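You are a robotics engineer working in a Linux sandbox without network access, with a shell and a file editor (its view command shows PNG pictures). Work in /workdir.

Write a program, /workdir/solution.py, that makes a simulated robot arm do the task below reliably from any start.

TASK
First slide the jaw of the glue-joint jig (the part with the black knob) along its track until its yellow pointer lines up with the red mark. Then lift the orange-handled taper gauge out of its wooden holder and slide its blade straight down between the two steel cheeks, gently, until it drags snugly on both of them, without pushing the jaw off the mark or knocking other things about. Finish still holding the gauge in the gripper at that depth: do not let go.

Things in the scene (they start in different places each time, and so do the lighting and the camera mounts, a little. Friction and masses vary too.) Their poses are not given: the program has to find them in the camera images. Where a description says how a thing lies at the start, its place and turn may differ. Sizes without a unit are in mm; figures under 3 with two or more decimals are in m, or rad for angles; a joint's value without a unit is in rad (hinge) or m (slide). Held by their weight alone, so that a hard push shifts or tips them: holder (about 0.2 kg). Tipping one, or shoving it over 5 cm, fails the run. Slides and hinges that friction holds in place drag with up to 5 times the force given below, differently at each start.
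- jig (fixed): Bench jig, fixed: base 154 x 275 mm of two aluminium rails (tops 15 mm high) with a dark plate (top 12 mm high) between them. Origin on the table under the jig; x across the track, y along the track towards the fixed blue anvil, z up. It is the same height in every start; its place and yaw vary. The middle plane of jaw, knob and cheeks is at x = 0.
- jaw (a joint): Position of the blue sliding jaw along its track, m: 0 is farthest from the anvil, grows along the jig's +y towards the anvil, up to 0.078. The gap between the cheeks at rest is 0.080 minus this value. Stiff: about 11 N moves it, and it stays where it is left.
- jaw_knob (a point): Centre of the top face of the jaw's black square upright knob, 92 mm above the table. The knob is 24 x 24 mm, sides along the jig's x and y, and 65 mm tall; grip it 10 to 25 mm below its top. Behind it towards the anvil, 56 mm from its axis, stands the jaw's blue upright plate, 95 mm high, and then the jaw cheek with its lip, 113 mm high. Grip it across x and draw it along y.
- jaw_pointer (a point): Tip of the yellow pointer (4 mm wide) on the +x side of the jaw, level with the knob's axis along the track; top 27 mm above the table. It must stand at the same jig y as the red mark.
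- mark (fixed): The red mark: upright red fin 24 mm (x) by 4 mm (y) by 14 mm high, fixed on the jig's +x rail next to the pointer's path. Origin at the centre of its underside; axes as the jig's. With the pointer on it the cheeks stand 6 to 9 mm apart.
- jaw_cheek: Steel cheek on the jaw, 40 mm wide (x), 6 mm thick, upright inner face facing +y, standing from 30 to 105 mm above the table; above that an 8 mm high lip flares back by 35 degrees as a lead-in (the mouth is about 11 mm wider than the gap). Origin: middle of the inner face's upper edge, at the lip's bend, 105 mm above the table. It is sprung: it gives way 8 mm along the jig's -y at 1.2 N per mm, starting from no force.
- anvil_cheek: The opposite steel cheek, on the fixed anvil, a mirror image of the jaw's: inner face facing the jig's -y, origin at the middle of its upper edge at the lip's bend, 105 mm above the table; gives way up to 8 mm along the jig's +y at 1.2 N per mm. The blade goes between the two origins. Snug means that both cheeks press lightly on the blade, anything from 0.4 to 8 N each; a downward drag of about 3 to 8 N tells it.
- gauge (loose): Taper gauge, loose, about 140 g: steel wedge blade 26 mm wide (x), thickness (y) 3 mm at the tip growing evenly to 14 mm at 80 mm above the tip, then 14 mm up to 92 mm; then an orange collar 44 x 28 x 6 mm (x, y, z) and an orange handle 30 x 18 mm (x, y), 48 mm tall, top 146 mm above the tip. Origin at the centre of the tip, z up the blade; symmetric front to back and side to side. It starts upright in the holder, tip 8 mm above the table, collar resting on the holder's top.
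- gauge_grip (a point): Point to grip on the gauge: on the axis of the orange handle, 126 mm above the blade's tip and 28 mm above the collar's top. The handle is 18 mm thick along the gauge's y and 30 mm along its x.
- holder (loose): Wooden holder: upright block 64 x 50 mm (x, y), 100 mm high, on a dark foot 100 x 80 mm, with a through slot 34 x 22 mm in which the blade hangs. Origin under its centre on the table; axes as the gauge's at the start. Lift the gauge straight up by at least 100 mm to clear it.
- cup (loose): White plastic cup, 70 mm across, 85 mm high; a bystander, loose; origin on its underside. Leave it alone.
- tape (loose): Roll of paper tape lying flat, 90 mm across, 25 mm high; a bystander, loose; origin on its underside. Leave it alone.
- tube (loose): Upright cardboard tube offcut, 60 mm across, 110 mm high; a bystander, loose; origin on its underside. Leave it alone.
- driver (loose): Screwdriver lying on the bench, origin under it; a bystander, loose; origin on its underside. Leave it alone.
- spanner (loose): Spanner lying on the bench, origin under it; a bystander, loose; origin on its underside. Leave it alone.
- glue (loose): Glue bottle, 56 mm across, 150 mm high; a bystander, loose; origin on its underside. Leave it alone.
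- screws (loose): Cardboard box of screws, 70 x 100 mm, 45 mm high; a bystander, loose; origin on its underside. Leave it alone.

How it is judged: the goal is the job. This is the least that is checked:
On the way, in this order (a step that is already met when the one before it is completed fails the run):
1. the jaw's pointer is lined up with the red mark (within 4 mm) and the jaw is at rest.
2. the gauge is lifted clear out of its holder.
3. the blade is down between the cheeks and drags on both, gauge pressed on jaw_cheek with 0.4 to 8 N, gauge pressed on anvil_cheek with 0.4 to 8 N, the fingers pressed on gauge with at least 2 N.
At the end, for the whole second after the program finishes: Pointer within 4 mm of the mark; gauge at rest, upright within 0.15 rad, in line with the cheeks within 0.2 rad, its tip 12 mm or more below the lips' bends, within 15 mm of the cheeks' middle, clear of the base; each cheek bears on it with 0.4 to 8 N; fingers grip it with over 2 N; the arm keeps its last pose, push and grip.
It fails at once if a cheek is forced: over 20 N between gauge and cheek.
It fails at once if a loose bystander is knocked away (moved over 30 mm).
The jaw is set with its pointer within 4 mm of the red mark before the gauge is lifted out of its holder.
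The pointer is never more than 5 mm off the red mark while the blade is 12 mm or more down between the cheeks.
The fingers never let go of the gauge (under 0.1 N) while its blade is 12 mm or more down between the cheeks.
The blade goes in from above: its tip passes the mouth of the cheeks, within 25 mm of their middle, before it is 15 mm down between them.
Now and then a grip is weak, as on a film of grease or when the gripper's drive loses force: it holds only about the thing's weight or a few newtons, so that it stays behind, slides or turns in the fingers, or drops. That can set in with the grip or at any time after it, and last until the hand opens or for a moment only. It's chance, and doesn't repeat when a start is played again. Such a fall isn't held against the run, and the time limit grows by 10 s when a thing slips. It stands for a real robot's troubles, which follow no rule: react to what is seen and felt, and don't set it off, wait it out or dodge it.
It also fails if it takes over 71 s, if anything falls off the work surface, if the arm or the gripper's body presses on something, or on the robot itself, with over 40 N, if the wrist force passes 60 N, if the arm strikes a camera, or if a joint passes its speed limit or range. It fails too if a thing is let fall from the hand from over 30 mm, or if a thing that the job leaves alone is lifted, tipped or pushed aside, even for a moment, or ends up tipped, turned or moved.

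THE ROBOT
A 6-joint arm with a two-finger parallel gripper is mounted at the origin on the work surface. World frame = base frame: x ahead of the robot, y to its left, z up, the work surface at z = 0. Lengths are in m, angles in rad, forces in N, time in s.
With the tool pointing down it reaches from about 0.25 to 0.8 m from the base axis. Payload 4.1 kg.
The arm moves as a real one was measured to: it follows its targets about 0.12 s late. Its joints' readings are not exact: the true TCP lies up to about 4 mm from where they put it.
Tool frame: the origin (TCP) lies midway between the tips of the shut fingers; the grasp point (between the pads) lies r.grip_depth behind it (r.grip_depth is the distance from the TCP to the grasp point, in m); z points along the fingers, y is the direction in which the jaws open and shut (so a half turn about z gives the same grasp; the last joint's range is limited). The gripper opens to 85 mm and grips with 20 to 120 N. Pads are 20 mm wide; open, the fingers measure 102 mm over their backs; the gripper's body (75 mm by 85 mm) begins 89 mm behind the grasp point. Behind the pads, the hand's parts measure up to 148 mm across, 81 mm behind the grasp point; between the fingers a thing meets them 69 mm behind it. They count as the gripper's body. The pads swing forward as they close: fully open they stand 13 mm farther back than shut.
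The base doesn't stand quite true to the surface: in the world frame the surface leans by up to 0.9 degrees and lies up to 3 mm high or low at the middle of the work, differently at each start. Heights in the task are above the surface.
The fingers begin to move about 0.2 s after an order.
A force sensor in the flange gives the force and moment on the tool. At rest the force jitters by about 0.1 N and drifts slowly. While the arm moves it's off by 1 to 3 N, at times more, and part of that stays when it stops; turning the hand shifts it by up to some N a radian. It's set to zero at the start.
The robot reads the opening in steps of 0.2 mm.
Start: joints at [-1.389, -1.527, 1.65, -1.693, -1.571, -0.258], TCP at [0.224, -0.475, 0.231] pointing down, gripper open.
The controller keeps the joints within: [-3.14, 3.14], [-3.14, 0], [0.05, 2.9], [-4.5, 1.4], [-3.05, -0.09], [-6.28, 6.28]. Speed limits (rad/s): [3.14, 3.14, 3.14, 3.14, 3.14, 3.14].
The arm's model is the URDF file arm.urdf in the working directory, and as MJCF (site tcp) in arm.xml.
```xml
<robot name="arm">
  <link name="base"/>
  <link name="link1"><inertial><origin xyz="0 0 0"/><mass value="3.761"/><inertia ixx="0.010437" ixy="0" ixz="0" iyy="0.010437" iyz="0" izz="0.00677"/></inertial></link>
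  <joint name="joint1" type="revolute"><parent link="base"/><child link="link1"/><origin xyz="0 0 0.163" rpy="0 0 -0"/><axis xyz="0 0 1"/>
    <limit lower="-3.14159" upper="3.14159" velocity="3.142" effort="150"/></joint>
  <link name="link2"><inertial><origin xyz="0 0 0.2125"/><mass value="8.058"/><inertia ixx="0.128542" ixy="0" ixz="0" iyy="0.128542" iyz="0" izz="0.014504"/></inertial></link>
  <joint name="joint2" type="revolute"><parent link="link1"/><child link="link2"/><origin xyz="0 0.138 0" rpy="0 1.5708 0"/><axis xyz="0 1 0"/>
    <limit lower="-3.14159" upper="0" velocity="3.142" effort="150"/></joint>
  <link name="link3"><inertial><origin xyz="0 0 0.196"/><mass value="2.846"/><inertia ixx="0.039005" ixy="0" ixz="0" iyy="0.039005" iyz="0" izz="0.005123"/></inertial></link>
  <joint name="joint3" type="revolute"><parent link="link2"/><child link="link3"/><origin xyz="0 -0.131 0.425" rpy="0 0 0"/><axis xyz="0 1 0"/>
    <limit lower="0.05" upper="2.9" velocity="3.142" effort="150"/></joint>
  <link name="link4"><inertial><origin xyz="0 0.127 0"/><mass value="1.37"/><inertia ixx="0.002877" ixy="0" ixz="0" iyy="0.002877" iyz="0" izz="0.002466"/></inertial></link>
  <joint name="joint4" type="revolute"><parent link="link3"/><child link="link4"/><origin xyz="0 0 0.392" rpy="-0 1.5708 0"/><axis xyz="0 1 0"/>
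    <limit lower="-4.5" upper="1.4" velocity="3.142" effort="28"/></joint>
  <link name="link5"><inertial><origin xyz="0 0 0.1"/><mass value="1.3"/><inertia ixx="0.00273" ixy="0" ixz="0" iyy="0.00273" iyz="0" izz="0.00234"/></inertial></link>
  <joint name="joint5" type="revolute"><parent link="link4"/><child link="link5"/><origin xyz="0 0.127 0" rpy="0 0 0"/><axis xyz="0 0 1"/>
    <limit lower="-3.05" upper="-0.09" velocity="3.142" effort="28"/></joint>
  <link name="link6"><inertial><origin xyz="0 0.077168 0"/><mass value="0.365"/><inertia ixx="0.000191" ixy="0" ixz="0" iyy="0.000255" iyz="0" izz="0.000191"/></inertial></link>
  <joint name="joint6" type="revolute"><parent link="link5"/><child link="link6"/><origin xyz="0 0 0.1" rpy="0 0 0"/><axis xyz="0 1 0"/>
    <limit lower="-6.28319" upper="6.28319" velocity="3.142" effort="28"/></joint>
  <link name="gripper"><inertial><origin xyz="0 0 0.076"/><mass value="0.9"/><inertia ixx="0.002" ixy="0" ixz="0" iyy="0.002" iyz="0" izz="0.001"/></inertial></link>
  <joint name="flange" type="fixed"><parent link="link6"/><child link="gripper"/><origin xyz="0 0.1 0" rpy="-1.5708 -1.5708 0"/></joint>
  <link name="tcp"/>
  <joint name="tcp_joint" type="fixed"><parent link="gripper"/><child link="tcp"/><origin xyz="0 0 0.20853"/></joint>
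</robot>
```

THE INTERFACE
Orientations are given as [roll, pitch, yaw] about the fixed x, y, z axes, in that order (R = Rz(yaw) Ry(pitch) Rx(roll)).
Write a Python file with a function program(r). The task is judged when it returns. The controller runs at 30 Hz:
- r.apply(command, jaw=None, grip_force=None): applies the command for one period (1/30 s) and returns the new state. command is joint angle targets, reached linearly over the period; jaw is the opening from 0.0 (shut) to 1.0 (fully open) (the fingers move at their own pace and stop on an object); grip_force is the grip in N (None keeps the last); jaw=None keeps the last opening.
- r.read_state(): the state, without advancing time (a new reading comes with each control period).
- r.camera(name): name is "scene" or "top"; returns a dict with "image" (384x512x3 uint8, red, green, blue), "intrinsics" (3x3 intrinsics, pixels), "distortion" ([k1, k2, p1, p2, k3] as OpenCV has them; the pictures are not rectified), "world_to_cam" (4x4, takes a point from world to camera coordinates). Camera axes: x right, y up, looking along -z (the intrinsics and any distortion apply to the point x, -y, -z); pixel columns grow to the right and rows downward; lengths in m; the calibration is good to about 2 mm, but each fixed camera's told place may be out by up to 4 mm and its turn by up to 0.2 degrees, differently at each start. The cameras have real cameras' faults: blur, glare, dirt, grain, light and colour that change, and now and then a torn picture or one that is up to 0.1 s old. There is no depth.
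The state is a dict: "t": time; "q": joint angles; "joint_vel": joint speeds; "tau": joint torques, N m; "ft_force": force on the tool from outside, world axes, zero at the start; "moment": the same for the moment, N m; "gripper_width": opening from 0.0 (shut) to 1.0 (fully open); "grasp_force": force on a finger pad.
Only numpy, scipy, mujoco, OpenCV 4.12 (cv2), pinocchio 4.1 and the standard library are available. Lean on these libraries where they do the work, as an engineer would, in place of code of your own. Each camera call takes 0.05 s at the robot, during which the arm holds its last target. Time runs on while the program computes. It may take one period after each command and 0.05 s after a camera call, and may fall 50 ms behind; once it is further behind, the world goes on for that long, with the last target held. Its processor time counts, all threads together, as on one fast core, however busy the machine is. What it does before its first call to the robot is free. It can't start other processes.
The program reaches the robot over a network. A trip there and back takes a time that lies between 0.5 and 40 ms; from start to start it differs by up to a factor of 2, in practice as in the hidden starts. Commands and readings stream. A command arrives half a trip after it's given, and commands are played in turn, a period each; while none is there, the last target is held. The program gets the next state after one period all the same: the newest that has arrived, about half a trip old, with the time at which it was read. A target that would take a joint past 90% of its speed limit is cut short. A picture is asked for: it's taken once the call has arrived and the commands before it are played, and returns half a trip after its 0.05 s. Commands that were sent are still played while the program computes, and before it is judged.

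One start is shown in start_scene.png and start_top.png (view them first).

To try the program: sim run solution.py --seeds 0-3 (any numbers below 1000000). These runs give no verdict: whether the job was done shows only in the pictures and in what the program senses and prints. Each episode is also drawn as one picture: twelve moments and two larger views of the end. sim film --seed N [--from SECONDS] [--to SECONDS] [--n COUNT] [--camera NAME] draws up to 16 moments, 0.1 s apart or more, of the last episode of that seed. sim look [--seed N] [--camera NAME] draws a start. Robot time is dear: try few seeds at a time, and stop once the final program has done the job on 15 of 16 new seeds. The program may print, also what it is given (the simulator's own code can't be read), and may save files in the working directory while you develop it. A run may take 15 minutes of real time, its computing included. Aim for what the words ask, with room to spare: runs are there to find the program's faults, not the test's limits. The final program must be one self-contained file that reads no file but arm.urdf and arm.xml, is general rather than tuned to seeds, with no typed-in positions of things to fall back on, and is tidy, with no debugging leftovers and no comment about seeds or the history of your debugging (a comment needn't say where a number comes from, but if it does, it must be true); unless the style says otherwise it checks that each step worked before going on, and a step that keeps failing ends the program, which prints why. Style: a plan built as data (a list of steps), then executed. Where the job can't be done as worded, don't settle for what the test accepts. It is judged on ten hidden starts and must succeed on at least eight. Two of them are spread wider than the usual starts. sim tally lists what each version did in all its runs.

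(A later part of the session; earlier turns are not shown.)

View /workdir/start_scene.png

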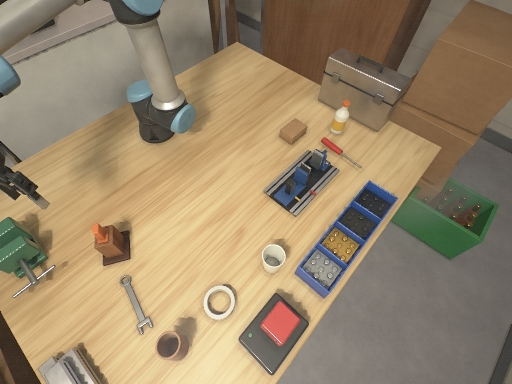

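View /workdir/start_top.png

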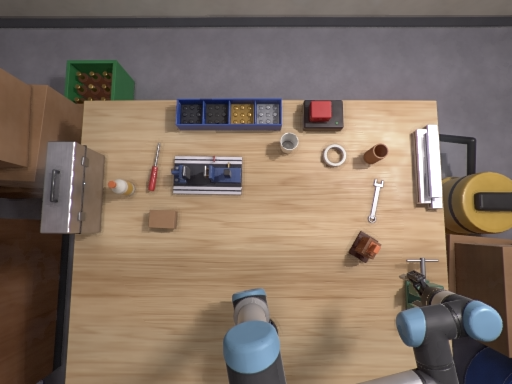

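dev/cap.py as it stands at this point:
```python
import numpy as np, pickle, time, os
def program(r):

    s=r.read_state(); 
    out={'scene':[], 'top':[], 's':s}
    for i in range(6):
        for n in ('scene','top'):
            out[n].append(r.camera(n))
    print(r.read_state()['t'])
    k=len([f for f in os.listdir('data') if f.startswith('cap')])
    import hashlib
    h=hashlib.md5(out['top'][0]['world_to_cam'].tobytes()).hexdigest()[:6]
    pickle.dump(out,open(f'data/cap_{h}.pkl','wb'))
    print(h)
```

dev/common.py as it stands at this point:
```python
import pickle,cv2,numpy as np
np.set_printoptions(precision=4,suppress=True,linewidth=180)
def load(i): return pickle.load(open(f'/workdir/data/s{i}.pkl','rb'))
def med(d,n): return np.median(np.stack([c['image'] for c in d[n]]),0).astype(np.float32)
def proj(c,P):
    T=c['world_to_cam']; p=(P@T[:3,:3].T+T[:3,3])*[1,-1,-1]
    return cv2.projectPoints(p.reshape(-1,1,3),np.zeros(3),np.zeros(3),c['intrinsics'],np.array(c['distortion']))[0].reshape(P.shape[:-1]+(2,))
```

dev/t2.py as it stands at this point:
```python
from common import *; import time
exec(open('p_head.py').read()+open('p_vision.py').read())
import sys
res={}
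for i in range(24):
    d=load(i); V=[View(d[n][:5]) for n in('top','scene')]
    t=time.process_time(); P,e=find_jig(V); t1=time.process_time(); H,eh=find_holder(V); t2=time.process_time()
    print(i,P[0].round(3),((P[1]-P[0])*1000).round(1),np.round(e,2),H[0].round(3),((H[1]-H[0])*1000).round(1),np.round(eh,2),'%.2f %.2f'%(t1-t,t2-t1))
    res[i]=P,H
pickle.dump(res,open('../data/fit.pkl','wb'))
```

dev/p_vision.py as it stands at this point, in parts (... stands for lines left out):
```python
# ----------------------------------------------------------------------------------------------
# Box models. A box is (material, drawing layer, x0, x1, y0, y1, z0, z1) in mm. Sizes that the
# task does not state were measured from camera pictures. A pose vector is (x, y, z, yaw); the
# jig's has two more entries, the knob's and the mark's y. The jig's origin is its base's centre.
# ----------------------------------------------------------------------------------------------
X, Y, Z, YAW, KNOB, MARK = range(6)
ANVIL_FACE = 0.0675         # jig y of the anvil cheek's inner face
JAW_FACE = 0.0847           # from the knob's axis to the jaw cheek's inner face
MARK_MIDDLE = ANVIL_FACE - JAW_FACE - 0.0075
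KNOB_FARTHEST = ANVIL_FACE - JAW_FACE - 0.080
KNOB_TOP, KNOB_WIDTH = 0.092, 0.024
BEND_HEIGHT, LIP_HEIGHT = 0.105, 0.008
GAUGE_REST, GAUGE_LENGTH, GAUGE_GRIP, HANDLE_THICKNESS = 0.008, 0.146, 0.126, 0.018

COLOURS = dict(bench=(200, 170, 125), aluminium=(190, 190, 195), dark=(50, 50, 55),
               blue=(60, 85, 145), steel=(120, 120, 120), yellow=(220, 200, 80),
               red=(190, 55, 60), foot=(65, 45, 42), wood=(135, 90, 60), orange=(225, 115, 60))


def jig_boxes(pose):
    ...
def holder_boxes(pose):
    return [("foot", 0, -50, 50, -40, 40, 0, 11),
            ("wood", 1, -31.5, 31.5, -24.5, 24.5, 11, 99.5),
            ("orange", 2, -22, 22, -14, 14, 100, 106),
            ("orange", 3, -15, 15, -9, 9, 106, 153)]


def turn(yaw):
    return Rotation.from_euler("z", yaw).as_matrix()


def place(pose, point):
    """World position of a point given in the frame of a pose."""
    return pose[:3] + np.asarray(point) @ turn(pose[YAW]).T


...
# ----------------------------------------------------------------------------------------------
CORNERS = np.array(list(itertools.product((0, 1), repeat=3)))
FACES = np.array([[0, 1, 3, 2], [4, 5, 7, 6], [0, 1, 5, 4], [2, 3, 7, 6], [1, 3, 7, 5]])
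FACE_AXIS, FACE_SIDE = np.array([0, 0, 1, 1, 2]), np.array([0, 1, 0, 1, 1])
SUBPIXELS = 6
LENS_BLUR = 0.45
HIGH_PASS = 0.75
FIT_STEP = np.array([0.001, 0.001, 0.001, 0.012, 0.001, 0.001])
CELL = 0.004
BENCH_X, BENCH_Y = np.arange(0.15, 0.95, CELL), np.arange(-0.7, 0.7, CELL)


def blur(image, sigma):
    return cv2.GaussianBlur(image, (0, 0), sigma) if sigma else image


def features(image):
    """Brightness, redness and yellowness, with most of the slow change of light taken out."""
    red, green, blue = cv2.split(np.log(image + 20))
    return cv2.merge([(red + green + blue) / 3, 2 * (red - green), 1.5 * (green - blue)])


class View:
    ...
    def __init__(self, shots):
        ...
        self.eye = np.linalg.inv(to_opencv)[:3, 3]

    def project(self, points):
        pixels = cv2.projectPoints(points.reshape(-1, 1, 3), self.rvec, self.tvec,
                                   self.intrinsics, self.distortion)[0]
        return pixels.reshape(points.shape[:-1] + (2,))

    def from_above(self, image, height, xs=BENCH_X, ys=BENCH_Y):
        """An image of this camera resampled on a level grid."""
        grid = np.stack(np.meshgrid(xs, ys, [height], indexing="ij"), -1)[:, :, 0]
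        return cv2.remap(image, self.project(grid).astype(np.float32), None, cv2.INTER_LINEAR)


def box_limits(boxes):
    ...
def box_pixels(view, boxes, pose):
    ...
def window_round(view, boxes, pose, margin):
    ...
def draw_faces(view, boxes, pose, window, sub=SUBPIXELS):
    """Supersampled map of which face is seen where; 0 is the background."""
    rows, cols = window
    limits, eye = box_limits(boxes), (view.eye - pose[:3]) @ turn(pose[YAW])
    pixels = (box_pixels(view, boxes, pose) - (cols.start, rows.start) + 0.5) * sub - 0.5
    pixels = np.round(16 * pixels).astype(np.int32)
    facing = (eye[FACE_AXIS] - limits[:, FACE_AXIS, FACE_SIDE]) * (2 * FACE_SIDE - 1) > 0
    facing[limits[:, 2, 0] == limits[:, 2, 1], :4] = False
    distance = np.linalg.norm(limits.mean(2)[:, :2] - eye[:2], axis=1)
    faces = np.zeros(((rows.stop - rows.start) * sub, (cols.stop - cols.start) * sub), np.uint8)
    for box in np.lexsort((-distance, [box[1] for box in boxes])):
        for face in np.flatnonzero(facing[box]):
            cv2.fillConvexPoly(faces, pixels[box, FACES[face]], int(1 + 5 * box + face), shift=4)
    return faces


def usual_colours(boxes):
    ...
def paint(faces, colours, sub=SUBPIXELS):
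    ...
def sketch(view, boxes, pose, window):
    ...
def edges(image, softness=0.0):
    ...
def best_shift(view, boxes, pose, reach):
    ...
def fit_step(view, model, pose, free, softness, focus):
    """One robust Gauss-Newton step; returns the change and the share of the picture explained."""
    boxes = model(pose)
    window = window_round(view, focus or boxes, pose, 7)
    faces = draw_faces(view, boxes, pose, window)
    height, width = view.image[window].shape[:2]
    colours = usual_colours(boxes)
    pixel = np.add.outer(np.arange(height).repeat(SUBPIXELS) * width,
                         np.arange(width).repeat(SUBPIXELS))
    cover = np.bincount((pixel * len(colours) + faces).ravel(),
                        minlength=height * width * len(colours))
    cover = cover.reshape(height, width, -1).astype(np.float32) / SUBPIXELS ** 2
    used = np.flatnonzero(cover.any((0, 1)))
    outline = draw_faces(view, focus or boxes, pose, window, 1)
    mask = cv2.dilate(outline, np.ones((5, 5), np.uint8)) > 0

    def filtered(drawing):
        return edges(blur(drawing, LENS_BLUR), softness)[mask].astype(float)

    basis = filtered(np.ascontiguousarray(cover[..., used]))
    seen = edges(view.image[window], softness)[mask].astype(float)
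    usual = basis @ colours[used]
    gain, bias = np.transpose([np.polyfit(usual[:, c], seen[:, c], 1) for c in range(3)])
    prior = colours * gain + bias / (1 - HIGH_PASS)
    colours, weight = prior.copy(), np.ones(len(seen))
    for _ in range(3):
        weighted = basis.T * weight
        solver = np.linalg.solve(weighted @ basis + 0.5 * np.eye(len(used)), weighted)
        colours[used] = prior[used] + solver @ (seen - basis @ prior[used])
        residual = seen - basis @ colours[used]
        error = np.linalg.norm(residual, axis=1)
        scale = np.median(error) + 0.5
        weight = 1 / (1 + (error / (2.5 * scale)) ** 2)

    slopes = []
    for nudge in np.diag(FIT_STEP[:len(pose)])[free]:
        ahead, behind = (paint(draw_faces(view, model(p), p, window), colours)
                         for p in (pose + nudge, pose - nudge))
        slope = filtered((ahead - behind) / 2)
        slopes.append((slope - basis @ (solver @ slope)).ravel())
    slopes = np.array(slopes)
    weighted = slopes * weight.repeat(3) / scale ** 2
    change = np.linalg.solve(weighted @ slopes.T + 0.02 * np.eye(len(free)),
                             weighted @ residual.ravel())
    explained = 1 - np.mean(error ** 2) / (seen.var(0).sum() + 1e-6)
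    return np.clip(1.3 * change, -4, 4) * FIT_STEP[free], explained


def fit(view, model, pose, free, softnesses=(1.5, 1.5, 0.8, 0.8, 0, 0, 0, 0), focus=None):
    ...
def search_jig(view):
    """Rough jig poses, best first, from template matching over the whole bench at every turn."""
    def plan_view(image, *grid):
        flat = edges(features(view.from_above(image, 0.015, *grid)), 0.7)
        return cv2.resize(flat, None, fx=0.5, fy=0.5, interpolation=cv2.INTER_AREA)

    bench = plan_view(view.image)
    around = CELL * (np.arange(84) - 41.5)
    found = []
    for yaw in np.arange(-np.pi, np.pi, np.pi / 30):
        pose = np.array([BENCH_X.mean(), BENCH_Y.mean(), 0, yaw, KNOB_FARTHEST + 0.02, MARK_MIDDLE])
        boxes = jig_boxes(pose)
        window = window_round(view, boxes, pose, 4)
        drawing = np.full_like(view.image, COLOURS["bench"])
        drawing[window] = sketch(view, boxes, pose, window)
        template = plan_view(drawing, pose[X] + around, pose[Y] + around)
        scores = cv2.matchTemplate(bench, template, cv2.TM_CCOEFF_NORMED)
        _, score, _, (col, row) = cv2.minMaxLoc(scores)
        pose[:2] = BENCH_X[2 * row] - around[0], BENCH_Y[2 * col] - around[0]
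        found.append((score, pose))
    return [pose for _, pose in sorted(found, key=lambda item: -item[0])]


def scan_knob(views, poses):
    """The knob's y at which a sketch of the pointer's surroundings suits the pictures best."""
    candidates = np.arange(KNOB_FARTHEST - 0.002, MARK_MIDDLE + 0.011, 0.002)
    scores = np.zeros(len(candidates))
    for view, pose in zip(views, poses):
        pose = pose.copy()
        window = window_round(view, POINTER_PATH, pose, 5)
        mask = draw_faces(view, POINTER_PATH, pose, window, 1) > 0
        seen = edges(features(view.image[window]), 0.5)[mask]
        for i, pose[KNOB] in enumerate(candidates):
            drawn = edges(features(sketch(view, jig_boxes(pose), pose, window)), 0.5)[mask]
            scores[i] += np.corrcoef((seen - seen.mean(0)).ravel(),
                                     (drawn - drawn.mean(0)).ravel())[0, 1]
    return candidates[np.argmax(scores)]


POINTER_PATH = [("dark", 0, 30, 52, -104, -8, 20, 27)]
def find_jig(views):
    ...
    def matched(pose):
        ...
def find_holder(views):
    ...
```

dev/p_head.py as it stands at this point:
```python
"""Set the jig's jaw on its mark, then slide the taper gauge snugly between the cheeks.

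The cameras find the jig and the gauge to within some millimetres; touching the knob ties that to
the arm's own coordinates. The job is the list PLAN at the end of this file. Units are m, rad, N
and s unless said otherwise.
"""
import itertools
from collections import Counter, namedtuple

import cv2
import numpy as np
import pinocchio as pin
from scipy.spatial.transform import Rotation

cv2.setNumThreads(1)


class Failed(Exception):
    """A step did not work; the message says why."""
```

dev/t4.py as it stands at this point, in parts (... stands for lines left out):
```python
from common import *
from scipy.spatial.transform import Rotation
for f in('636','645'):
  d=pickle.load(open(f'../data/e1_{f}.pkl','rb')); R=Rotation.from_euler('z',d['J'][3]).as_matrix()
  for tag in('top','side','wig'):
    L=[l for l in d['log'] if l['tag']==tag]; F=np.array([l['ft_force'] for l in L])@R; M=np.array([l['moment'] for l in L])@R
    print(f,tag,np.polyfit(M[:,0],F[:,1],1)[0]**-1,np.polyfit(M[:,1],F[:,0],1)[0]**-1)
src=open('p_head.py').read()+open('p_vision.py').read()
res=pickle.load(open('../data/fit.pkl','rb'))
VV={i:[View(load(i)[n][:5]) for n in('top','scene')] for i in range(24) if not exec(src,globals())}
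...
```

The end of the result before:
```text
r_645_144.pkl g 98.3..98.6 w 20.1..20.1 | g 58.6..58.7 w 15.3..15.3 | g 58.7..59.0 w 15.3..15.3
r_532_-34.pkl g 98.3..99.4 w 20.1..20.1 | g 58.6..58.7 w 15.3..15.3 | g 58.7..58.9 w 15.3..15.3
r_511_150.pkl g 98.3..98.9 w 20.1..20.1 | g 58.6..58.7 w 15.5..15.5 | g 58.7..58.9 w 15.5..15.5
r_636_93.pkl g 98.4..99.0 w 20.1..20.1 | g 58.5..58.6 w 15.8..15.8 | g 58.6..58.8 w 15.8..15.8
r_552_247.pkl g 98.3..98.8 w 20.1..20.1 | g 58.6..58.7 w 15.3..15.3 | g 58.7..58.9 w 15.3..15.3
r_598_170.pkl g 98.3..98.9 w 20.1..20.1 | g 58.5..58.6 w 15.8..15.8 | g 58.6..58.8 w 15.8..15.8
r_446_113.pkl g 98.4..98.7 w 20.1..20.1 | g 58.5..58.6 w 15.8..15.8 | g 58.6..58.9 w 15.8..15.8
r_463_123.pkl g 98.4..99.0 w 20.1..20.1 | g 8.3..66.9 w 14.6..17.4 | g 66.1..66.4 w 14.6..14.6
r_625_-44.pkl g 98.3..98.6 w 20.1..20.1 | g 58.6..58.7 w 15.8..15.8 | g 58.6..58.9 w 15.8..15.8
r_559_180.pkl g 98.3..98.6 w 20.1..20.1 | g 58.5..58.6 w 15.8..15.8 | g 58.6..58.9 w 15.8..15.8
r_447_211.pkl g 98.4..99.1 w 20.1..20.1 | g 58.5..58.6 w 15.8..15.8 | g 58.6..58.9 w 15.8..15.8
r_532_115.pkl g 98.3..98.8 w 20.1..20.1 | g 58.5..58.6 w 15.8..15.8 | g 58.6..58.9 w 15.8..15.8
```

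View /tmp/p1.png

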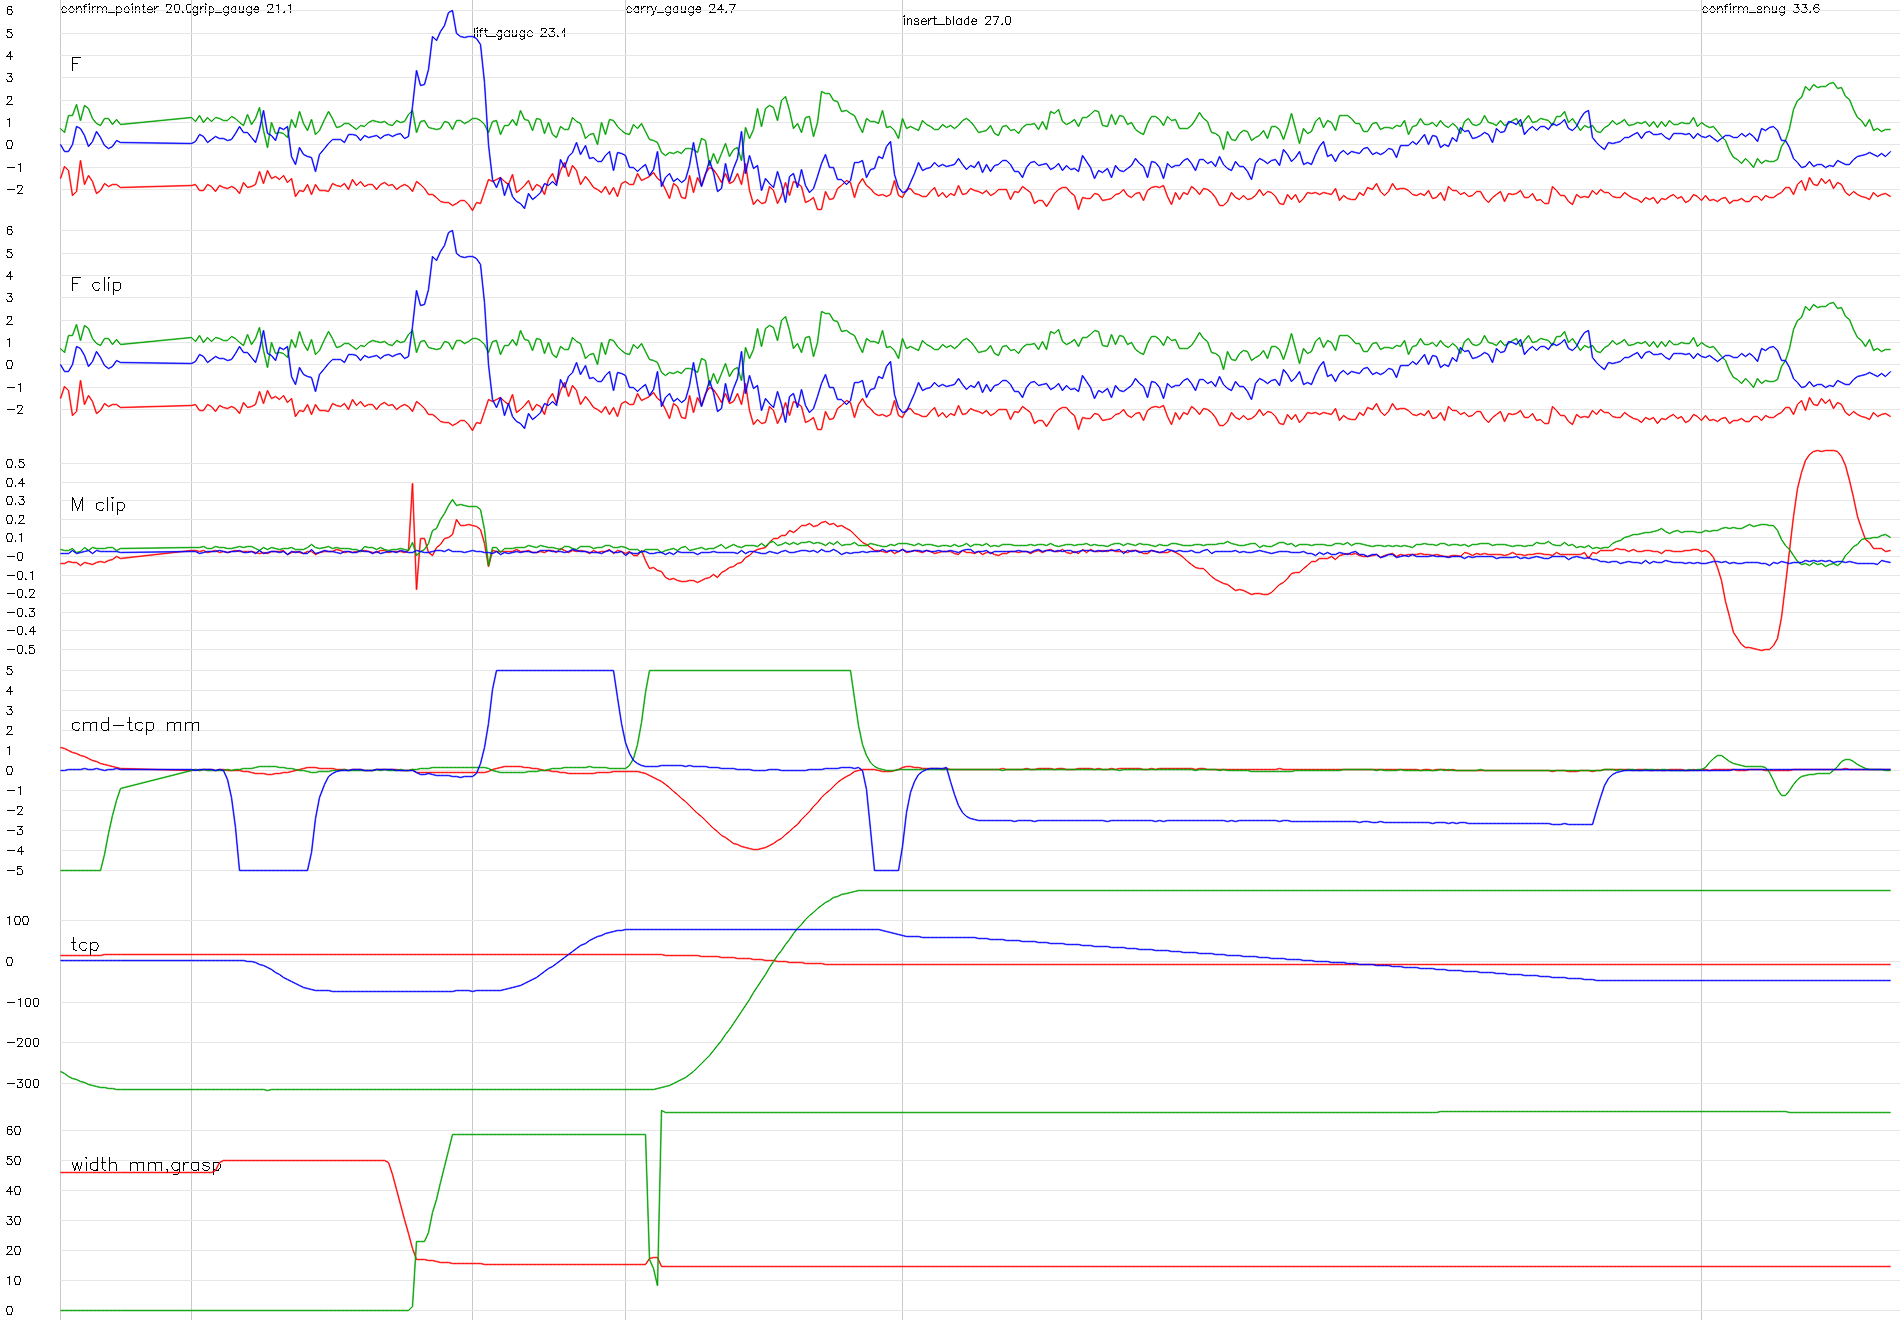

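```bash
cd /workdir; sim run dev/cap.py --seeds 24-55 > /tmp/cap.log;  grep -E "^seed|^    [0-9a-f]{6}$" /tmp/cap.log | paste - - | while read a n b c d h; do mv data/cap_$h.pkl data/s${n%:}.pkl; done; ls data | grep -c '^s'; ls data | grep cap
cd dev; python - <<'E'
s=open('p_vision.py').read()
a=s.index('# ------'); b=s.index('ANVIL_FACE =')
s='''# ----------------------------------------------------------------------------------------------
# Box models. A box is (material, drawing layer, x0, x1, y0, y1, z0, z1) in mm. Sizes that the
# task does not state are estimates from camera pictures. A pose is (x, y, z, yaw, tilt about y)
# and two entries for shape: for the jig, the knob's and the mark's y from the base's centre; for
# the gauge in the hand, how far it sits aside of and below its proper place.
# ----------------------------------------------------------------------------------------------
X, Y, Z, YAW, TILT, KNOB, MARK = range(7)
ASIDE, BELOW = KNOB, MARK
'''+s[b:]
s=s.replace('''def turn(yaw):
    return Rotation.from_euler("z", yaw).as_matrix()
''','''def held_gauge_boxes(pose):
    """The gauge and the finger pads, about the grasp point."""
    x, tip = 1000 * pose[ASIDE], -1000 * (GAUGE_GRIP + pose[BELOW])
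    return [("steel", 0, x - 13, x + 13, -3, 3, tip, tip + 45),
            ("steel", 1, x - 13, x + 13, -6, 6, tip + 45, tip + 92),
            ("orange", 2, x - 22, x + 22, -14, 14, tip + 92, tip + 98),
            ("orange", 3, x - 15, x + 15, -9, 9, tip + 98, tip + 146),
            ("steel", 3, -10, 10, -15, -9, -18, 20),
            ("steel", 3, -10, 10, 9, 15, -18, 20),
            ("dark", 4, -14, 14, -24, 24, 20, 45)]


def make_pose(position, yaw, tilt=0.0, shape=(0.0, 0.0)):
    return np.array([*position, yaw, tilt, *shape])


def turn(yaw, tilt=0.0):
    return pin.rpy.rpyToMatrix(0.0, float(tilt), float(yaw))
''')
s=s.replace("turn(pose[YAW]).T","turn(pose[YAW], pose[TILT]).T").replace("@ turn(pose[YAW])\n","@ turn(pose[YAW], pose[TILT])\n")
s=s.replace("0.012, 0.001, 0.001])","0.012, 0.012, 0.001, 0.001])").replace("FIT_STEP[:len(pose)]","FIT_STEP")
s=s.replace("pose = np.array([BENCH_X.mean(), BENCH_Y.mean(), 0, yaw, KNOB_FARTHEST + 0.02, MARK_MIDDLE])","pose = make_pose((BENCH_X.mean(), BENCH_Y.mean(), 0), yaw,\n                         shape=(KNOB_FARTHEST + 0.02, MARK_MIDDLE))")
s=s.replace('''    """Brightness, redness and yellowness, with most of the slow change of light taken out."""''','''    """Brightness, redness and yellowness on a log scale."""''')
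s=s[:s.index('def scan_knob')]+'''def likeness(view, boxes, pose, focus):
    """Correlation of a sketch with the picture in and around the focus boxes."""
    window = window_round(view, focus, pose, 5)
    mask = cv2.dilate(draw_faces(view, focus, pose, window, 1), np.ones((3, 3), np.uint8)) > 0
    if mask.sum() < 20:
        return 0.0
    seen, drawn = (edges(features(image), 0.5)[mask]
                   for image in (view.image[window], sketch(view, boxes, pose, window)))
    return cv2.matchTemplate(seen[None], drawn[None], cv2.TM_CCOEFF_NORMED).item()


def scan_knob(views, poses):
    """The knob's y at which the pointer's path looks most like the pictures."""
    def score(knob):
        trials = [np.array([*pose[:KNOB], knob, pose[MARK]]) for pose in poses]
        return sum(likeness(view, jig_boxes(trial), trial, POINTER_PATH)
                   for view, trial in zip(views, trials))

    return max(np.arange(KNOB_FARTHEST - 0.002, MARK_MIDDLE + 0.011, 0.002), key=score)


def find_pointer(view, jig):
    """The knob's y on a jig of known pose, from its pointer, and how well that fits."""
    pose = jig.copy()
    pose[KNOB] = scan_knob([view], [pose])
    around = [("dark", 0, 34, 52, 1000 * pose[KNOB] - 12, 1000 * pose[KNOB] + 12, 21, 27)]
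    pose, explained = fit(view, jig_boxes, pose, [KNOB], (0.8, 0.8, 0, 0, 0), around)
    return pose[KNOB], explained


def best_match(views, model, candidates, reach):
    """Of some rough poses, the one that suits all views best, shifted to suit each view."""
    trials = [[best_shift(view, model(pose), pose, reach) for view in views] for pose in candidates]
    return [pose for _, pose in max(trials, key=lambda trial: sum(score for score, _ in trial))]


def find_jig(views):
    """The jig's pose as each camera sees it, and how much of the pictures that explains."""
    rough = [pose for view in views for pose in search_jig(view)[:3]]
    rough += [pose + make_pose((0, 0, 0), np.pi) for pose in rough]
    poses = [fit(view, jig_boxes, pose, [X, Y, YAW], (1.5, 1.5, 0.8, 0.8))[0]
             for view, pose in zip(views, best_match(views, jig_boxes, rough, 4))]
    knob = scan_knob(views, poses)
    for pose in poses:
        pose[KNOB] = knob
    return zip(*(fit(view, jig_boxes, pose, [X, Y, YAW, KNOB, MARK], (0.8, 0.8, 0, 0, 0, 0))
                 for view, pose in zip(views, poses)))


def orange_spots(views, height, count):
    """The places at this height that are reddest in all views."""
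    redness = [features(view.from_above(view.image, height))[..., 1] for view in views]
    spots = np.min([blur(red, 2) - blur(red, 10) for red in redness], axis=0)
    for _ in range(count):
        col, row = cv2.minMaxLoc(spots)[3]
        cv2.circle(spots, (col, row), 12, -1, -1)
        yield BENCH_X[row], BENCH_Y[col]


def find_holder(views):
    """The pose of the holder with the gauge in it as each camera sees it, and how well it fits."""
    rough = [make_pose((x, y, 0), yaw) for x, y in orange_spots(views, 0.135, 6)
             for yaw in np.arange(-np.pi / 2, np.pi / 2, np.pi / 12)]
    return zip(*(fit(view, holder_boxes, pose, [X, Y, YAW])
                 for view, pose in zip(views, best_match(views, holder_boxes, rough, 5))))


def find_held_gauge(view, grasp_point, yaw):
    """How the gauge hangs between the pads, and how like the picture that looks."""
    def score(pose):
        boxes = held_gauge_boxes(pose)
        return likeness(view, boxes, pose, boxes[:4])

    pose = make_pose(grasp_point, yaw)
    for tilts, asides, belows in ((0.1 * np.arange(-5, 6), 0.005 * np.arange(-1, 2),
                                   0.006 * np.arange(-1, 6)),
                                  (0.03 * np.arange(-2, 3), 0.002 * np.arange(-2, 3),
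                                   0.002 * np.arange(-2, 3))):
        pose = max((pose + make_pose((0, 0, 0), 0, tilt, shape)
                    for tilt, *shape in itertools.product(tilts, asides, belows)), key=score)
    pose = fit(view, held_gauge_boxes, pose, [TILT, ASIDE, BELOW], (0.8, 0.8, 0, 0),
               held_gauge_boxes(pose)[:4])[0]
    return pose, score(pose)


'''
s=s.replace('''BENCH_X, BENCH_Y = np''','''POINTER_PATH = [("dark", 0, 32, 50, -102, -10, 21, 27)]
BENCH_X, BENCH_Y = np''')
open('p_vision.py','w').write(s)
h=open('p_head.py').read().replace("from scipy.spatial.transform import Rotation\n",""); open('p_head.py','w').write(h)
E
sed -i 's/range(24)/range(56)/' t2.py; sed -i 's/print(i,P.*/print(i,P[0][[0,1,3,5,6]].round(3),((P[1]-P[0])*1000)[[0,1,3,5,6]].round(1),np.round(e,2),H[0][[0,1,3]].round(3),((H[1]-H[0])*1000)[[0,1,3]].round(1),np.round(eh,2),"%.2f %.2f"%(t1-t,t2-t1))/' t2.py; export OMP_NUM_THREADS=1 OPENBLAS_NUM_THREADS=1; python t2.py
cat > t5.py <<'E'
from common import *; import time
exec(open('p_head.py').read()+open('p_vision.py').read())
for f in('636','645'):
  d=pickle.load(open(f'../data/e1_{f}.pkl','rb')); L=d['log']; J=d['J']
  p=[l for l in L if l['tag']=='ins'][0]['tcp']+[0,0,.0188]; v=View(d['shots']['over']['scene'])
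  t=time.process_time(); print(find_held_gauge(v,p+d['P'][1][:3]-J[:3],J[3]),time.process_time()-t)
  v=View(d['shots']['lifted']['scene']); print(find_held_gauge(v,d['H'][1][:3]+[0,0,.134+.15],d['Hh'][3]))
E
python t5.py
```

```text
56
0 [ 0.511  0.151 -0.244 -0.065 -0.024] [-10.1   2.1   2.4   1.   -0.6] [0.82 0.65] [ 0.408 -0.176 -0.211] [-9.6 -0.5  4. ] [0.86 0.69] 1.91 0.35
1 [ 0.637  0.093  0.224 -0.078 -0.026] [ 4.4 -7.   1.5 -1.2 -3. ] [0.83 0.81] [ 0.418 -0.274  0.208] [ 4.2 -6.1 -7.1] [0.87 0.71] 1.57 0.34
2 [ 0.645  0.144 -0.205 -0.095 -0.024] [-7.   1.9  7.1  0.3 -1.1] [0.85 0.81] [ 0.488 -0.355 -0.762] [-1.7  1.   7.3] [0.83 0.66] 1.54 0.37
3 [ 0.533 -0.034  0.041 -0.09  -0.026] [0.2 0.9 5.8 0.4 1.2] [0.87 0.74] [ 0.428 -0.265 -0.039] [2.2 1.1 6.4] [0.84 0.69] 2.05 0.47
4 [ 0.598  0.171 -0.213 -0.089 -0.025] [-2.4  4.7  3.3 -0.3 -0.2] [0.89 0.79] [ 0.645 -0.209  0.081] [-0.1  2.9 -1.9] [0.79 0.7 ] 1.70 0.37
5 [ 0.553  0.248 -0.112 -0.096 -0.026] [-2.  -0.5 11.2  0.7  2.3] [0.87 0.68] [ 0.455 -0.312 -0.763] [ 4.4 -3.5 21.3] [0.85 0.7 ] 1.53 0.42
6 [ 0.446  0.114 -0.059 -0.083 -0.024] [ 0.5  4.4 -1.5  0.4  0.1] [0.85 0.8 ] [ 0.456 -0.283  0.339] [1.1 3.5 2. ] [0.7  0.64] 1.48 0.44
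7 [ 0.464  0.123 -0.135 -0.061 -0.024] [-1.4  3.9  2.6  0.4  0.5] [0.85 0.76] [ 0.43  -0.3   -0.294] [-0.2  1.6  1.2] [0.8  0.74] 1.76 0.36
8 [ 0.56   0.18   0.142 -0.081 -0.026] [ 4.8 -2.4  0.1 -1.1  0.9] [0.9  0.85] [ 0.449 -0.362 -0.369] [4.8 0.8 2.1] [0.77 0.65] 1.83 0.36
9 [ 0.532  0.115  0.138 -0.054 -0.024] [-7.6  2.3  0.6 -0.5  0.2] [0.88 0.72] [ 0.481 -0.366 -0.754] [-8.5  1.4  0.5] [0.89 0.75] 1.52 0.34
10 [ 0.626 -0.045 -0.179 -0.059 -0.024] [ 2.1  4.2  4.2 -0.4 -1.6] [0.84 0.77] [ 0.478 -0.238 -0.253] [2.2 3.4 5. ] [0.81 0.71] 2.27 0.50
11 [ 0.447  0.211 -0.234 -0.091 -0.023] [ 3.2 -4.7 -0.6  0.4 -0.5] [0.88 0.77] [ 0.588 -0.33  -0.396] [ 1.5 -1.   2.5] [0.77 0.65] 2.08 0.48
12 [ 0.559  0.26   6.121 -0.093 -0.025] [ 2.5 -5.2 -0.8  0.1 -0.3] [0.92 0.81] [ 0.564 -0.212  0.163] [ 0.7 -2.2 -2.5] [0.74 0.75] 1.50 0.40
13 [ 0.603  0.251 -0.12  -0.098 -0.025] [-4.3 -1.9  0.9  0.8  1.4] [0.86 0.75] [ 0.569 -0.192  0.621] [-3.3 -1.1  0.4] [0.8 0.7] 1.84 0.36
14 [ 0.525 -0.027  0.183 -0.065 -0.025] [ 0.3  0.3 -1.3 -0.3 -0.2] [0.84 0.86] [ 0.54  -0.248  0.054] [-0.7  0.3  8. ] [0.7  0.77] 2.15 0.46
15 [ 0.588  0.104 -0.229 -0.082 -0.025] [ 2.  -2.7  6.1 -1.2 -1.2] [0.9  0.88] [ 0.381 -0.184  0.301] [ 2.4 -3.2 -5.1] [0.71 0.74] 1.76 0.34
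16 [ 0.607  0.043 -0.076 -0.059 -0.025] [ 3.   6.2 -3.  -0.3 -0.7] [0.91 0.85] [ 0.458 -0.212  0.55 ] [ 2.7  8.1 -1.1] [0.67 0.69] 1.62 0.37
17 [ 0.596  0.098 -0.067 -0.07  -0.025] [ 5.4 -3.6  7.2  0.2  1.5] [0.9  0.72] [ 0.44  -0.39   0.064] [ 8.8 -6.5 12.7] [0.77 0.66] 1.69 0.34
18 [ 0.447  0.013 -0.208 -0.072 -0.024] [ 2.6 -0.7  0.3  1.2  0.1] [0.82 0.67] [ 0.546 -0.412 -0.032] [ 1.2 -1.   5.3] [0.87 0.67] 1.56 0.37
19 [ 0.471  0.214 -0.217 -0.075 -0.024] [-5.9 -0.8  3.5  0.9 -0.3] [0.88 0.88] [ 0.388 -0.358 -0.064] [-5.2 -3.8  5.9] [0.65 0.68] 1.48 0.34
20 [ 0.508  0.102  0.013 -0.053 -0.026] [ 2.2 -0.4 -6.5 -0.3  0.8] [0.84 0.79] [ 0.473 -0.427 -0.624] [-1.9  3.3 -4.6] [0.78 0.55] 1.90 0.46
21 [ 0.467  0.15  -0.205 -0.093 -0.025] [-6.1 -1.4 -6.1  0.5  0.6] [0.81 0.58] [ 0.626 -0.339  0.262] [-6.5 -2.7 -6.6] [0.82 0.64] 1.89 0.38
22 [ 0.491  0.09   0.075 -0.059 -0.024] [-1.5  2.5 -0.9  0.   0.3] [0.84 0.75] [ 0.571 -0.272 -0.311] [ -1.4   3.6 -13.8] [0.79 0.7 ] 1.54 0.45
23 [ 0.564  0.071 -0.196 -0.088 -0.024] [-3.4  5.6 -0.9  0.4  0.5] [0.88 0.9 ] [ 0.589 -0.341 -0.452] [-4.2  6.5  1. ] [0.73 0.8 ] 1.62 0.35
24 [ 0.453  0.136  0.004 -0.094 -0.025] [ 2.2 -6.7  6.4  0.2  0.2] [0.88 0.77] [ 0.45  -0.167  0.276] [ 3.9 -7.4 -3.3] [0.85 0.72] 1.60 0.44
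25 [ 0.447 -0.082 -0.063 -0.062 -0.026] [ 2.1 -3.1 -7.8  0.4  0.1] [0.85 0.84] [ 0.411 -0.41   0.305] [-1.2 -2.7 -5. ] [0.64 0.63] 1.61 0.37
26 [ 0.62   0.096  0.105 -0.089 -0.024] [ 5.5  1.8  2.2 -0.6 -0.1] [0.77 0.86] [ 0.566 -0.291 -0.254] [6.5 2.5 8.3] [0.84 0.66] 1.52 0.37
27 [ 0.591  0.18  -0.088 -0.089 -0.024] [-3.1  5.9  4.5 -0.5  0.4] [0.82 0.87] [ 0.591 -0.23  -0.45 ] [-1.7  4.7  0.6] [0.69 0.75] 1.58 0.35
28 [ 0.478  0.2   -0.23  -0.055 -0.026] [ 1.8  0.9 -1.   0.1  0.4] [0.88 0.88] [ 0.59  -0.184  0.76 ] [ 0.4  0.8 -1.2] [0.62 0.83] 1.68 0.35
29 [ 0.455 -0.015 -0.115 -0.079 -0.027] [  4.2  -2.4 -11.3   0.6   1. ] [0.86 0.8 ] [ 0.487 -0.253  0.022] [  1.2  -1.  -17.4] [0.83 0.71] 1.60 0.36
30 [ 0.615  0.176  0.05  -0.092 -0.022] [ 5.3 -2.  -6.1  0.2  0.2] [0.9  0.83] [ 0.596 -0.352  0.512] [ 2.   0.3 -0.4] [0.68 0.67] 1.52 0.35
31 [ 0.566 -0.032 -0.013 -0.09  -0.026] [-9.3 -0.1  3.   0.1 -0.2] [0.84 0.82] [ 0.667 -0.256  0.426] [-9.3 -0.1  3.5] [0.78 0.7 ] 1.76 0.69
32 [ 0.51   0.186 -0.088 -0.067 -0.025] [-3.2 -5.9 -0.5  0.6  1.9] [0.92 0.79] [ 0.531 -0.201  0.198] [-4.1 -4.9 -8.8] [0.82 0.69] 2.02 0.41
33 [ 0.456  0.056 -0.124 -0.073 -0.025] [ 0.7  0.5 -5.6  0.2 -0.4] [0.86 0.68] [ 0.511 -0.253 -0.667] [ 0.2  0.2 -1.9] [0.83 0.72] 1.89 0.43
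34 [ 0.539  0.246  0.076 -0.058 -0.022] [ 1.2  2.4  2.9 -0.1 -2.7] [0.9 0.9] [ 0.421 -0.366  0.177] [1.5 0.6 1.2] [0.72 0.71] 1.63 0.34
35 [ 0.644  0.014  0.224 -0.057 -0.026] [ 0.4 -4.6  1.  -0.2 -0.1] [0.81 0.89] [ 0.44  -0.228 -0.332] [ 1.  -3.9 -0.2] [0.8  0.69] 2.02 0.49
36 [ 0.515  0.074 -0.047 -0.058 -0.025] [ 1.6  4.4 -5.3 -0.2  0.1] [0.86 0.86] [ 0.459 -0.294 -0.17 ] [-0.6  5.8 -5. ] [0.75 0.76] 2.04 0.37
37 [ 0.487  0.207  0.106 -0.093 -0.026] [  5.9  -1.1 -12.    1.9   1.1] [0.81 0.79] [ 0.457 -0.295  0.355] [  0.4   5.6 -19.7] [0.87 0.69] 1.52 0.36
38 [ 0.464 -0.007  0.068 -0.075 -0.026] [-3.4 -6.4 -5.7 -0.1 -0.1] [0.85 0.86] [ 0.55  -0.411 -0.758] [-5.6 -6.  -3. ] [0.57 0.54] 1.82 0.47
39 [ 0.618  0.048 -0.098 -0.087 -0.023] [ 3.2  4.1  5.2 -1.  -0.6] [0.88 0.88] [ 0.447 -0.374  0.327] [5.3 2.6 3.3] [0.7  0.67] 1.87 0.45
40 [ 0.597  0.038 -0.219 -0.08  -0.024] [ 7.2  9.1 -4.5 -0.4  1. ] [0.88 0.74] [ 0.459 -0.375 -0.517] [4.2 6.5 1.1] [0.86 0.72] 1.95 0.42
41 [ 0.566  0.117  0.165 -0.07  -0.026] [ 2.4 -0.3 -4.8  0.2 -0. ] [0.89 0.9 ] [ 0.575 -0.378  0.633] [ -1.8  -0.4 -10.1] [0.76 0.81] 1.85 0.41
42 [ 0.516 -0.036  0.097 -0.062 -0.023] [-0.3  1.2  4.5  0.1 -0.5] [0.85 0.89] [ 0.413 -0.268  0.155] [-0.2  0.6 -2.8] [0.74 0.8 ] 1.92 0.41
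43 [ 0.458  0.108  0.171 -0.085 -0.027] [ 0.2  4.8 -3.1  0.7  0.6] [0.91 0.85] [ 0.472 -0.284  0.131] [-1.   3.6  1.4] [0.8  0.61] 1.89 0.44
44 [ 0.493  0.11   0.236 -0.08  -0.026] [ 2.8 -0.7 -2.7  0.2  1.8] [0.82 0.71] [ 0.615 -0.277  0.176] [-0.5  1.9 -2.4] [0.83 0.67] 1.86 0.48
45 [ 0.548  0.184  0.157 -0.07  -0.024] [-9.   6.6  3.3 -0.2 -1.6] [0.83 0.77] [ 0.609 -0.236  0.662] [-7.9  5.   4.5] [0.85 0.67] 1.78 0.40
46 [ 0.536  0.047  0.063 -0.061 -0.026] [ 0.5  1.5 -6.  -0.4  0.4] [0.78 0.84] [ 0.506 -0.29  -0.03 ] [-1.4  1.4 -2.2] [0.85 0.68] 1.83 0.40
47 [ 0.484  0.243 -0.197 -0.058 -0.026] [-5.  -8.4  0.6  0.6  1.3] [0.85 0.66] [ 0.397 -0.256  0.247] [-4.7 -6.2 -3.3] [0.84 0.67] 1.72 0.39
48 [ 0.533  0.212  0.096 -0.072 -0.025] [-1.1 -0.5  0.3 -0.6 -0.2] [0.83 0.75] [ 0.502 -0.315 -0.662] [-1.2  0.6  0.2] [0.81 0.66] 1.74 0.43
49 [ 0.537  0.021  0.058 -0.052 -0.027] [-2.1  2.4  9.5 -0.3 -0.7] [0.86 0.77] [ 0.512 -0.342  0.484] [1.5 0.  9.3] [0.81 0.65] 1.85 0.43
50 [ 0.513  0.117  0.237 -0.073 -0.024] [ 3.3  6.4  3.6 -0.8 -1.3] [0.87 0.82] [ 0.56  -0.349  0.257] [5.8 5.4 7.5] [0.69 0.59] 1.86 0.42
51 [ 0.478  0.023 -0.141 -0.063 -0.027] [-5.  -8.3  1.   0.5 -0.4] [0.81 0.69] [ 0.393 -0.407 -0.019] [-5.6 -8.1  9.1] [0.87 0.71] 1.78 0.38
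52 [ 0.534  0.106 -0.246 -0.097 -0.023] [-0.2  4.8  0.2  0.2 -0.4] [0.88 0.84] [ 0.509 -0.142  0.221] [ 0.1  4.8 -1.4] [0.7  0.67] 1.75 0.37
53 [ 0.64   0.159 -0.211 -0.063 -0.024] [ 2.3  9.5 -2.3  0.  -0.9] [0.89 0.87] [ 0.467 -0.2   -0.132] [-0.2  9.  -1.7] [0.64 0.67] 1.88 0.37
54 [ 0.495  0.18   0.042 -0.092 -0.025] [ 0.2 -0.8 -5.9  1.9  0.9] [0.8  0.79] [ 0.461 -0.285  0.09 ] [-0.3  2.  -7.4] [0.86 0.67] 1.91 0.49
55 [ 0.492  0.188 -0.136 -0.054 -0.023] [ 4.5 -1.6  1.2  0.2 -0.8] [0.79 0.69] [ 0.531 -0.228 -0.071] [ 6.1 -1.9 -3.7] [0.85 0.63] 1.97 0.42
(array([ 0.6274,  0.1468,  0.2509,  0.2249, -0.0027,  0.0025,  0.0024]), 0.5166207551956177) 0.408530125
(array([ 0.4227, -0.2797,  0.284 ,  0.2064,  0.0053,  0.0001, -0.0003]), 0.4861404597759247)
(array([ 0.6509,  0.2087,  0.2508, -0.2019,  0.2468, -0.0023,  0.0074]), 0.42499643564224243) 0.385440483
(array([ 0.4858, -0.3539,  0.284 , -0.7601, -0.008 ,  0.001 , -0.0026]), 0.4615047872066498)
```

```bash
cd /workdir/dev; python - <<'E'
s=open('p_vision.py').read()
a=s.index('def held_gauge_boxes'); b=s.index('def make_pose')
s=s[:a]+'''def empty_holder_boxes(pose):
    return holder_boxes(pose)[:2]


def held_gauge_boxes(pose):
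    """The gauge and the finger pads, about the grasp point."""
    x, tip = 1000 * pose[ASIDE], -1000 * (GAUGE_GRIP + pose[BELOW])
    return [("steel", 0, x - 13, x + 13, -3, 3, tip, tip + 45),
            ("steel", 1, x - 13, x + 13, -6, 6, tip + 45, tip + 92),
            ("orange", 2, x - 22, x + 22, -14, 14, tip + 92, tip + 98),
            ("orange", 3, x - 15, x + 15, -9, 9, tip + 98, tip + 146),
            ("dark", 3, -10, 10, -15, -9, -18, 20),
            ("dark", 3, -10, 10, 9, 15, -18, 20)]


def lying_gauge_boxes(pose):
    """The gauge on its broad side, about its grip point, with x from the tip to the handle."""
    return [("steel", 0, -126, -81, -13, 13, -3, 3),
            ("steel", 0, -81, -34, -13, 13, -6, 6),
            ("orange", 0, -34, -28, -22, 22, -14, 14),
            ("orange", 0, -28, 20, -15, 15, -9, 9)]


'''+s[b:]
s=s.replace("HANDLE_THICKNESS = 0.008, 0.146, 0.126, 0.018","HANDLE_THICKNESS = 0.008, 0.146, 0.126, 0.018")
s=s.replace("GAUGE_REST, GAUGE_LENGTH, GAUGE_GRIP, HANDLE_THICKNESS = 0.008, 0.146, 0.126, 0.018\n","""HOLDER_TOP, GAUGE_REST, GAUGE_GRIP = 0.100, 0.008, 0.126
LYING_HEIGHT, LYING_TILT = 0.018, -0.135    # of the grip point, when the gauge rests on its collar
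""").replace("BEND_HEIGHT, LIP_HEIGHT = 0.105, 0.008","BEND_HEIGHT = 0.105")
a=s.index('def find_held_gauge')
s=s[:a]+'''def find_held_gauge(view, backdrop, grasp_point, yaw):
    """How the gauge hangs between the pads, judged against an earlier picture of what is behind.

    Returns the pose and the share of the picture's change that it explains.
    """
    pose = make_pose(grasp_point, yaw)
    reach = [("dark", 0, -75, 75, 0, 0, -170, -28)]
    window = window_round(view, reach, pose, 5)
    mask = draw_faces(view, reach, pose, window, 1) > 0
    seen, behind = edges(view.image[window], 0.5)[mask], backdrop.image[window]
    materials = np.array([[0, 0, 0]] + [np.equal(box[0], ("steel", "orange", "dark"))
                                        for box in held_gauge_boxes(pose) for _ in FACES])

    def misfit(cover):
        clear = 1 - cover.sum(2, keepdims=True)
        parts = edges(np.dstack([clear * behind, clear, cover]), 0.5)[mask].astype(float)
        error = 0.0
        for channel in range(3):
            basis = parts[:, [channel, 3, 4, 5, 6]]
            gains = np.linalg.solve(basis.T @ basis + 1e-3 * np.eye(5), basis.T @ seen[:, channel])
            error += (seen[:, channel] - basis @ gains) ** 2
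        return np.sqrt(error + 25).sum()

    def cost(pose):
        faces = draw_faces(view, held_gauge_boxes(pose), pose, window, 3)
        return misfit(blur(paint(faces, materials, 3), LENS_BLUR))

    coarse = itertools.product(0.1 * np.arange(-5, 6), (-0.003, 0.003), 0.006 * np.arange(-1, 6))
    fine = list(itertools.product((-0.025, 0, 0.025), (-0.002, 0, 0.002), (-0.002, 0, 0.002)))
    for changes in (coarse, fine, fine, fine):
        pose = min((pose + make_pose((0, 0, 0), 0, tilt, shape) for tilt, *shape in changes),
                   key=cost)
    return pose, 1 - cost(pose) / misfit(np.zeros_like(behind))


def find_new_orange(views, earlier):
    """The point that has turned orange since the earlier views, or None."""
    rays = []
    for view, old in zip(views, earlier):
        gain = features(view.image)[..., 1] - features(old.image)[..., 1]
        gain = blur(gain, 2) - blur(gain, 12)
        _, peak, _, pixel = cv2.minMaxLoc(gain * view.bench_mask())
        if peak < 0.2:
            return None
        patch = np.maximum(cv2.getRectSubPix(gain, (21, 21), pixel) - 0.4 * peak, 0)
        rays.append(view.ray(np.add(pixel, center_of_mass(patch)[::-1]) - 10))
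    lengths = np.linalg.lstsq(np.transpose([rays[0], -rays[1]]), views[1].eye - views[0].eye,
                              rcond=None)[0]
    ends = [view.eye + length * ray for view, length, ray in zip(views, lengths, rays)]
    return np.mean(ends, axis=0) if np.linalg.norm(ends[0] - ends[1]) < 0.025 else None


def find_lying_gauge(views, handle):
    """The pose in each camera of the gauge that lies on the bench with its handle about there."""
    rough = [make_pose((*handle[:2], LYING_HEIGHT), yaw, LYING_TILT)
             for yaw in np.arange(-np.pi, np.pi, np.pi / 18)]
    return zip(*(fit(view, lying_gauge_boxes, pose, [X, Y, YAW])
                 for view, pose in zip(views, best_match(views, lying_gauge_boxes, rough, 5))))


'''
s=s.replace('''    def from_above(''','''    def ray(self, pixel):
        flat = cv2.undistortPoints(np.array([[pixel]], float), self.intrinsics, self.distortion)
        return np.append(flat, 1.0) @ cv2.Rodrigues(self.rvec)[0]

    def bench_mask(self):
        corners = np.array(list(itertools.product(BENCH_X[[0, -1]], (-0.55, 0.55), (0, 0.18))))
        hull = cv2.convexHull(self.project(corners).astype(np.int32))
        return cv2.fillConvexPoly(np.zeros(self.image.shape[:2], np.uint8), hull, 1)

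    def from_above(''')
s=s.replace("    facing[limits[:, 2, 0] == limits[:, 2, 1], :4] = False\n","    facing[limits[:, Z, 0] == limits[:, Z, 1], :4] = False\n")
open('p_vision.py','w').write(s)
h=open('p_head.py').read().replace("import pinocchio as pin\n","import pinocchio as pin\nfrom scipy.ndimage import center_of_mass\n"); open('p_head.py','w').write(h)
E
cat > t5.py <<'E'
from common import *; import time
exec(open('p_head.py').read()+open('p_vision.py').read())
for f,sd in(('636',1),('645',2)):
  d=pickle.load(open(f'../data/e1_{f}.pkl','rb')); L=d['log']; J=d['J']
  p=[l for l in L if l['tag']=='ins'][0]['tcp']+[0,0,.0188]; v=View(d['shots']['over']['scene']); b=View(d['shots']['away']['scene']); b0=View(load(sd)['scene'])
  for dz in(0,.015):
    t=time.process_time(); print(find_held_gauge(v,b,p+d['P'][1][:3]-J[:3]+[0,0,dz],J[3]),time.process_time()-t)
  print(find_held_gauge(v,b0,p+d['P'][1][:3]-J[:3],J[3]))
  print('none',find_held_gauge(b,b0,p+d['P'][1][:3]-J[:3],J[3]))
  v=View(d['shots']['lifted']['scene']); print('lift',find_held_gauge(v,b0,d['H'][1][:3]+[0,0,.134+.15],d['Hh'][3]))
E
export OMP_NUM_THREADS=1 OPENBLAS_NUM_THREADS=1;python t5.py
```

```text
(array([ 0.6274,  0.1468,  0.2509,  0.2249,  0.    ,  0.003 , -0.002 ]), np.float64(0.5556163558416563)) 0.199835388
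(array([0.6274, 0.1468, 0.2659, 0.2249, 0.    , 0.003 , 0.014 ]), np.float64(0.541714030499047)) 0.20460879799999998
(array([ 0.6274,  0.1468,  0.2509,  0.2249,  0.    ,  0.003 , -0.002 ]), np.float64(0.5219357900527908))
none (array([ 0.6274,  0.1468,  0.2509,  0.2249,  0.475 , -0.009 , -0.012 ]), np.float64(-0.011301877586770592))
lift (array([ 0.4227, -0.2797,  0.284 ,  0.2064,  0.025 ,  0.001 ,  0.    ]), np.float64(0.45757452512721375))
(array([ 0.6509,  0.2087,  0.2508, -0.2019,  0.    ,  0.001 ,  0.002 ]), np.float64(0.49938097387367)) 0.16642701999999998
(array([ 0.6509,  0.2087,  0.2658, -0.2019,  0.025 ,  0.003 ,  0.016 ]), np.float64(0.4880300678467937)) 0.19736577300000002
(array([ 0.6509,  0.2087,  0.2508, -0.2019,  0.    ,  0.001 ,  0.002 ]), np.float64(0.46685957939330447))
none (array([ 0.6509,  0.2087,  0.2508, -0.2019,  0.2   ,  0.005 , -0.006 ]), np.float64(-0.38665691772316424))
lift (array([ 0.4858, -0.3539,  0.284 , -0.7601,  0.05  ,  0.005 , -0.008 ]), np.float64(0.34796750056306514))
```

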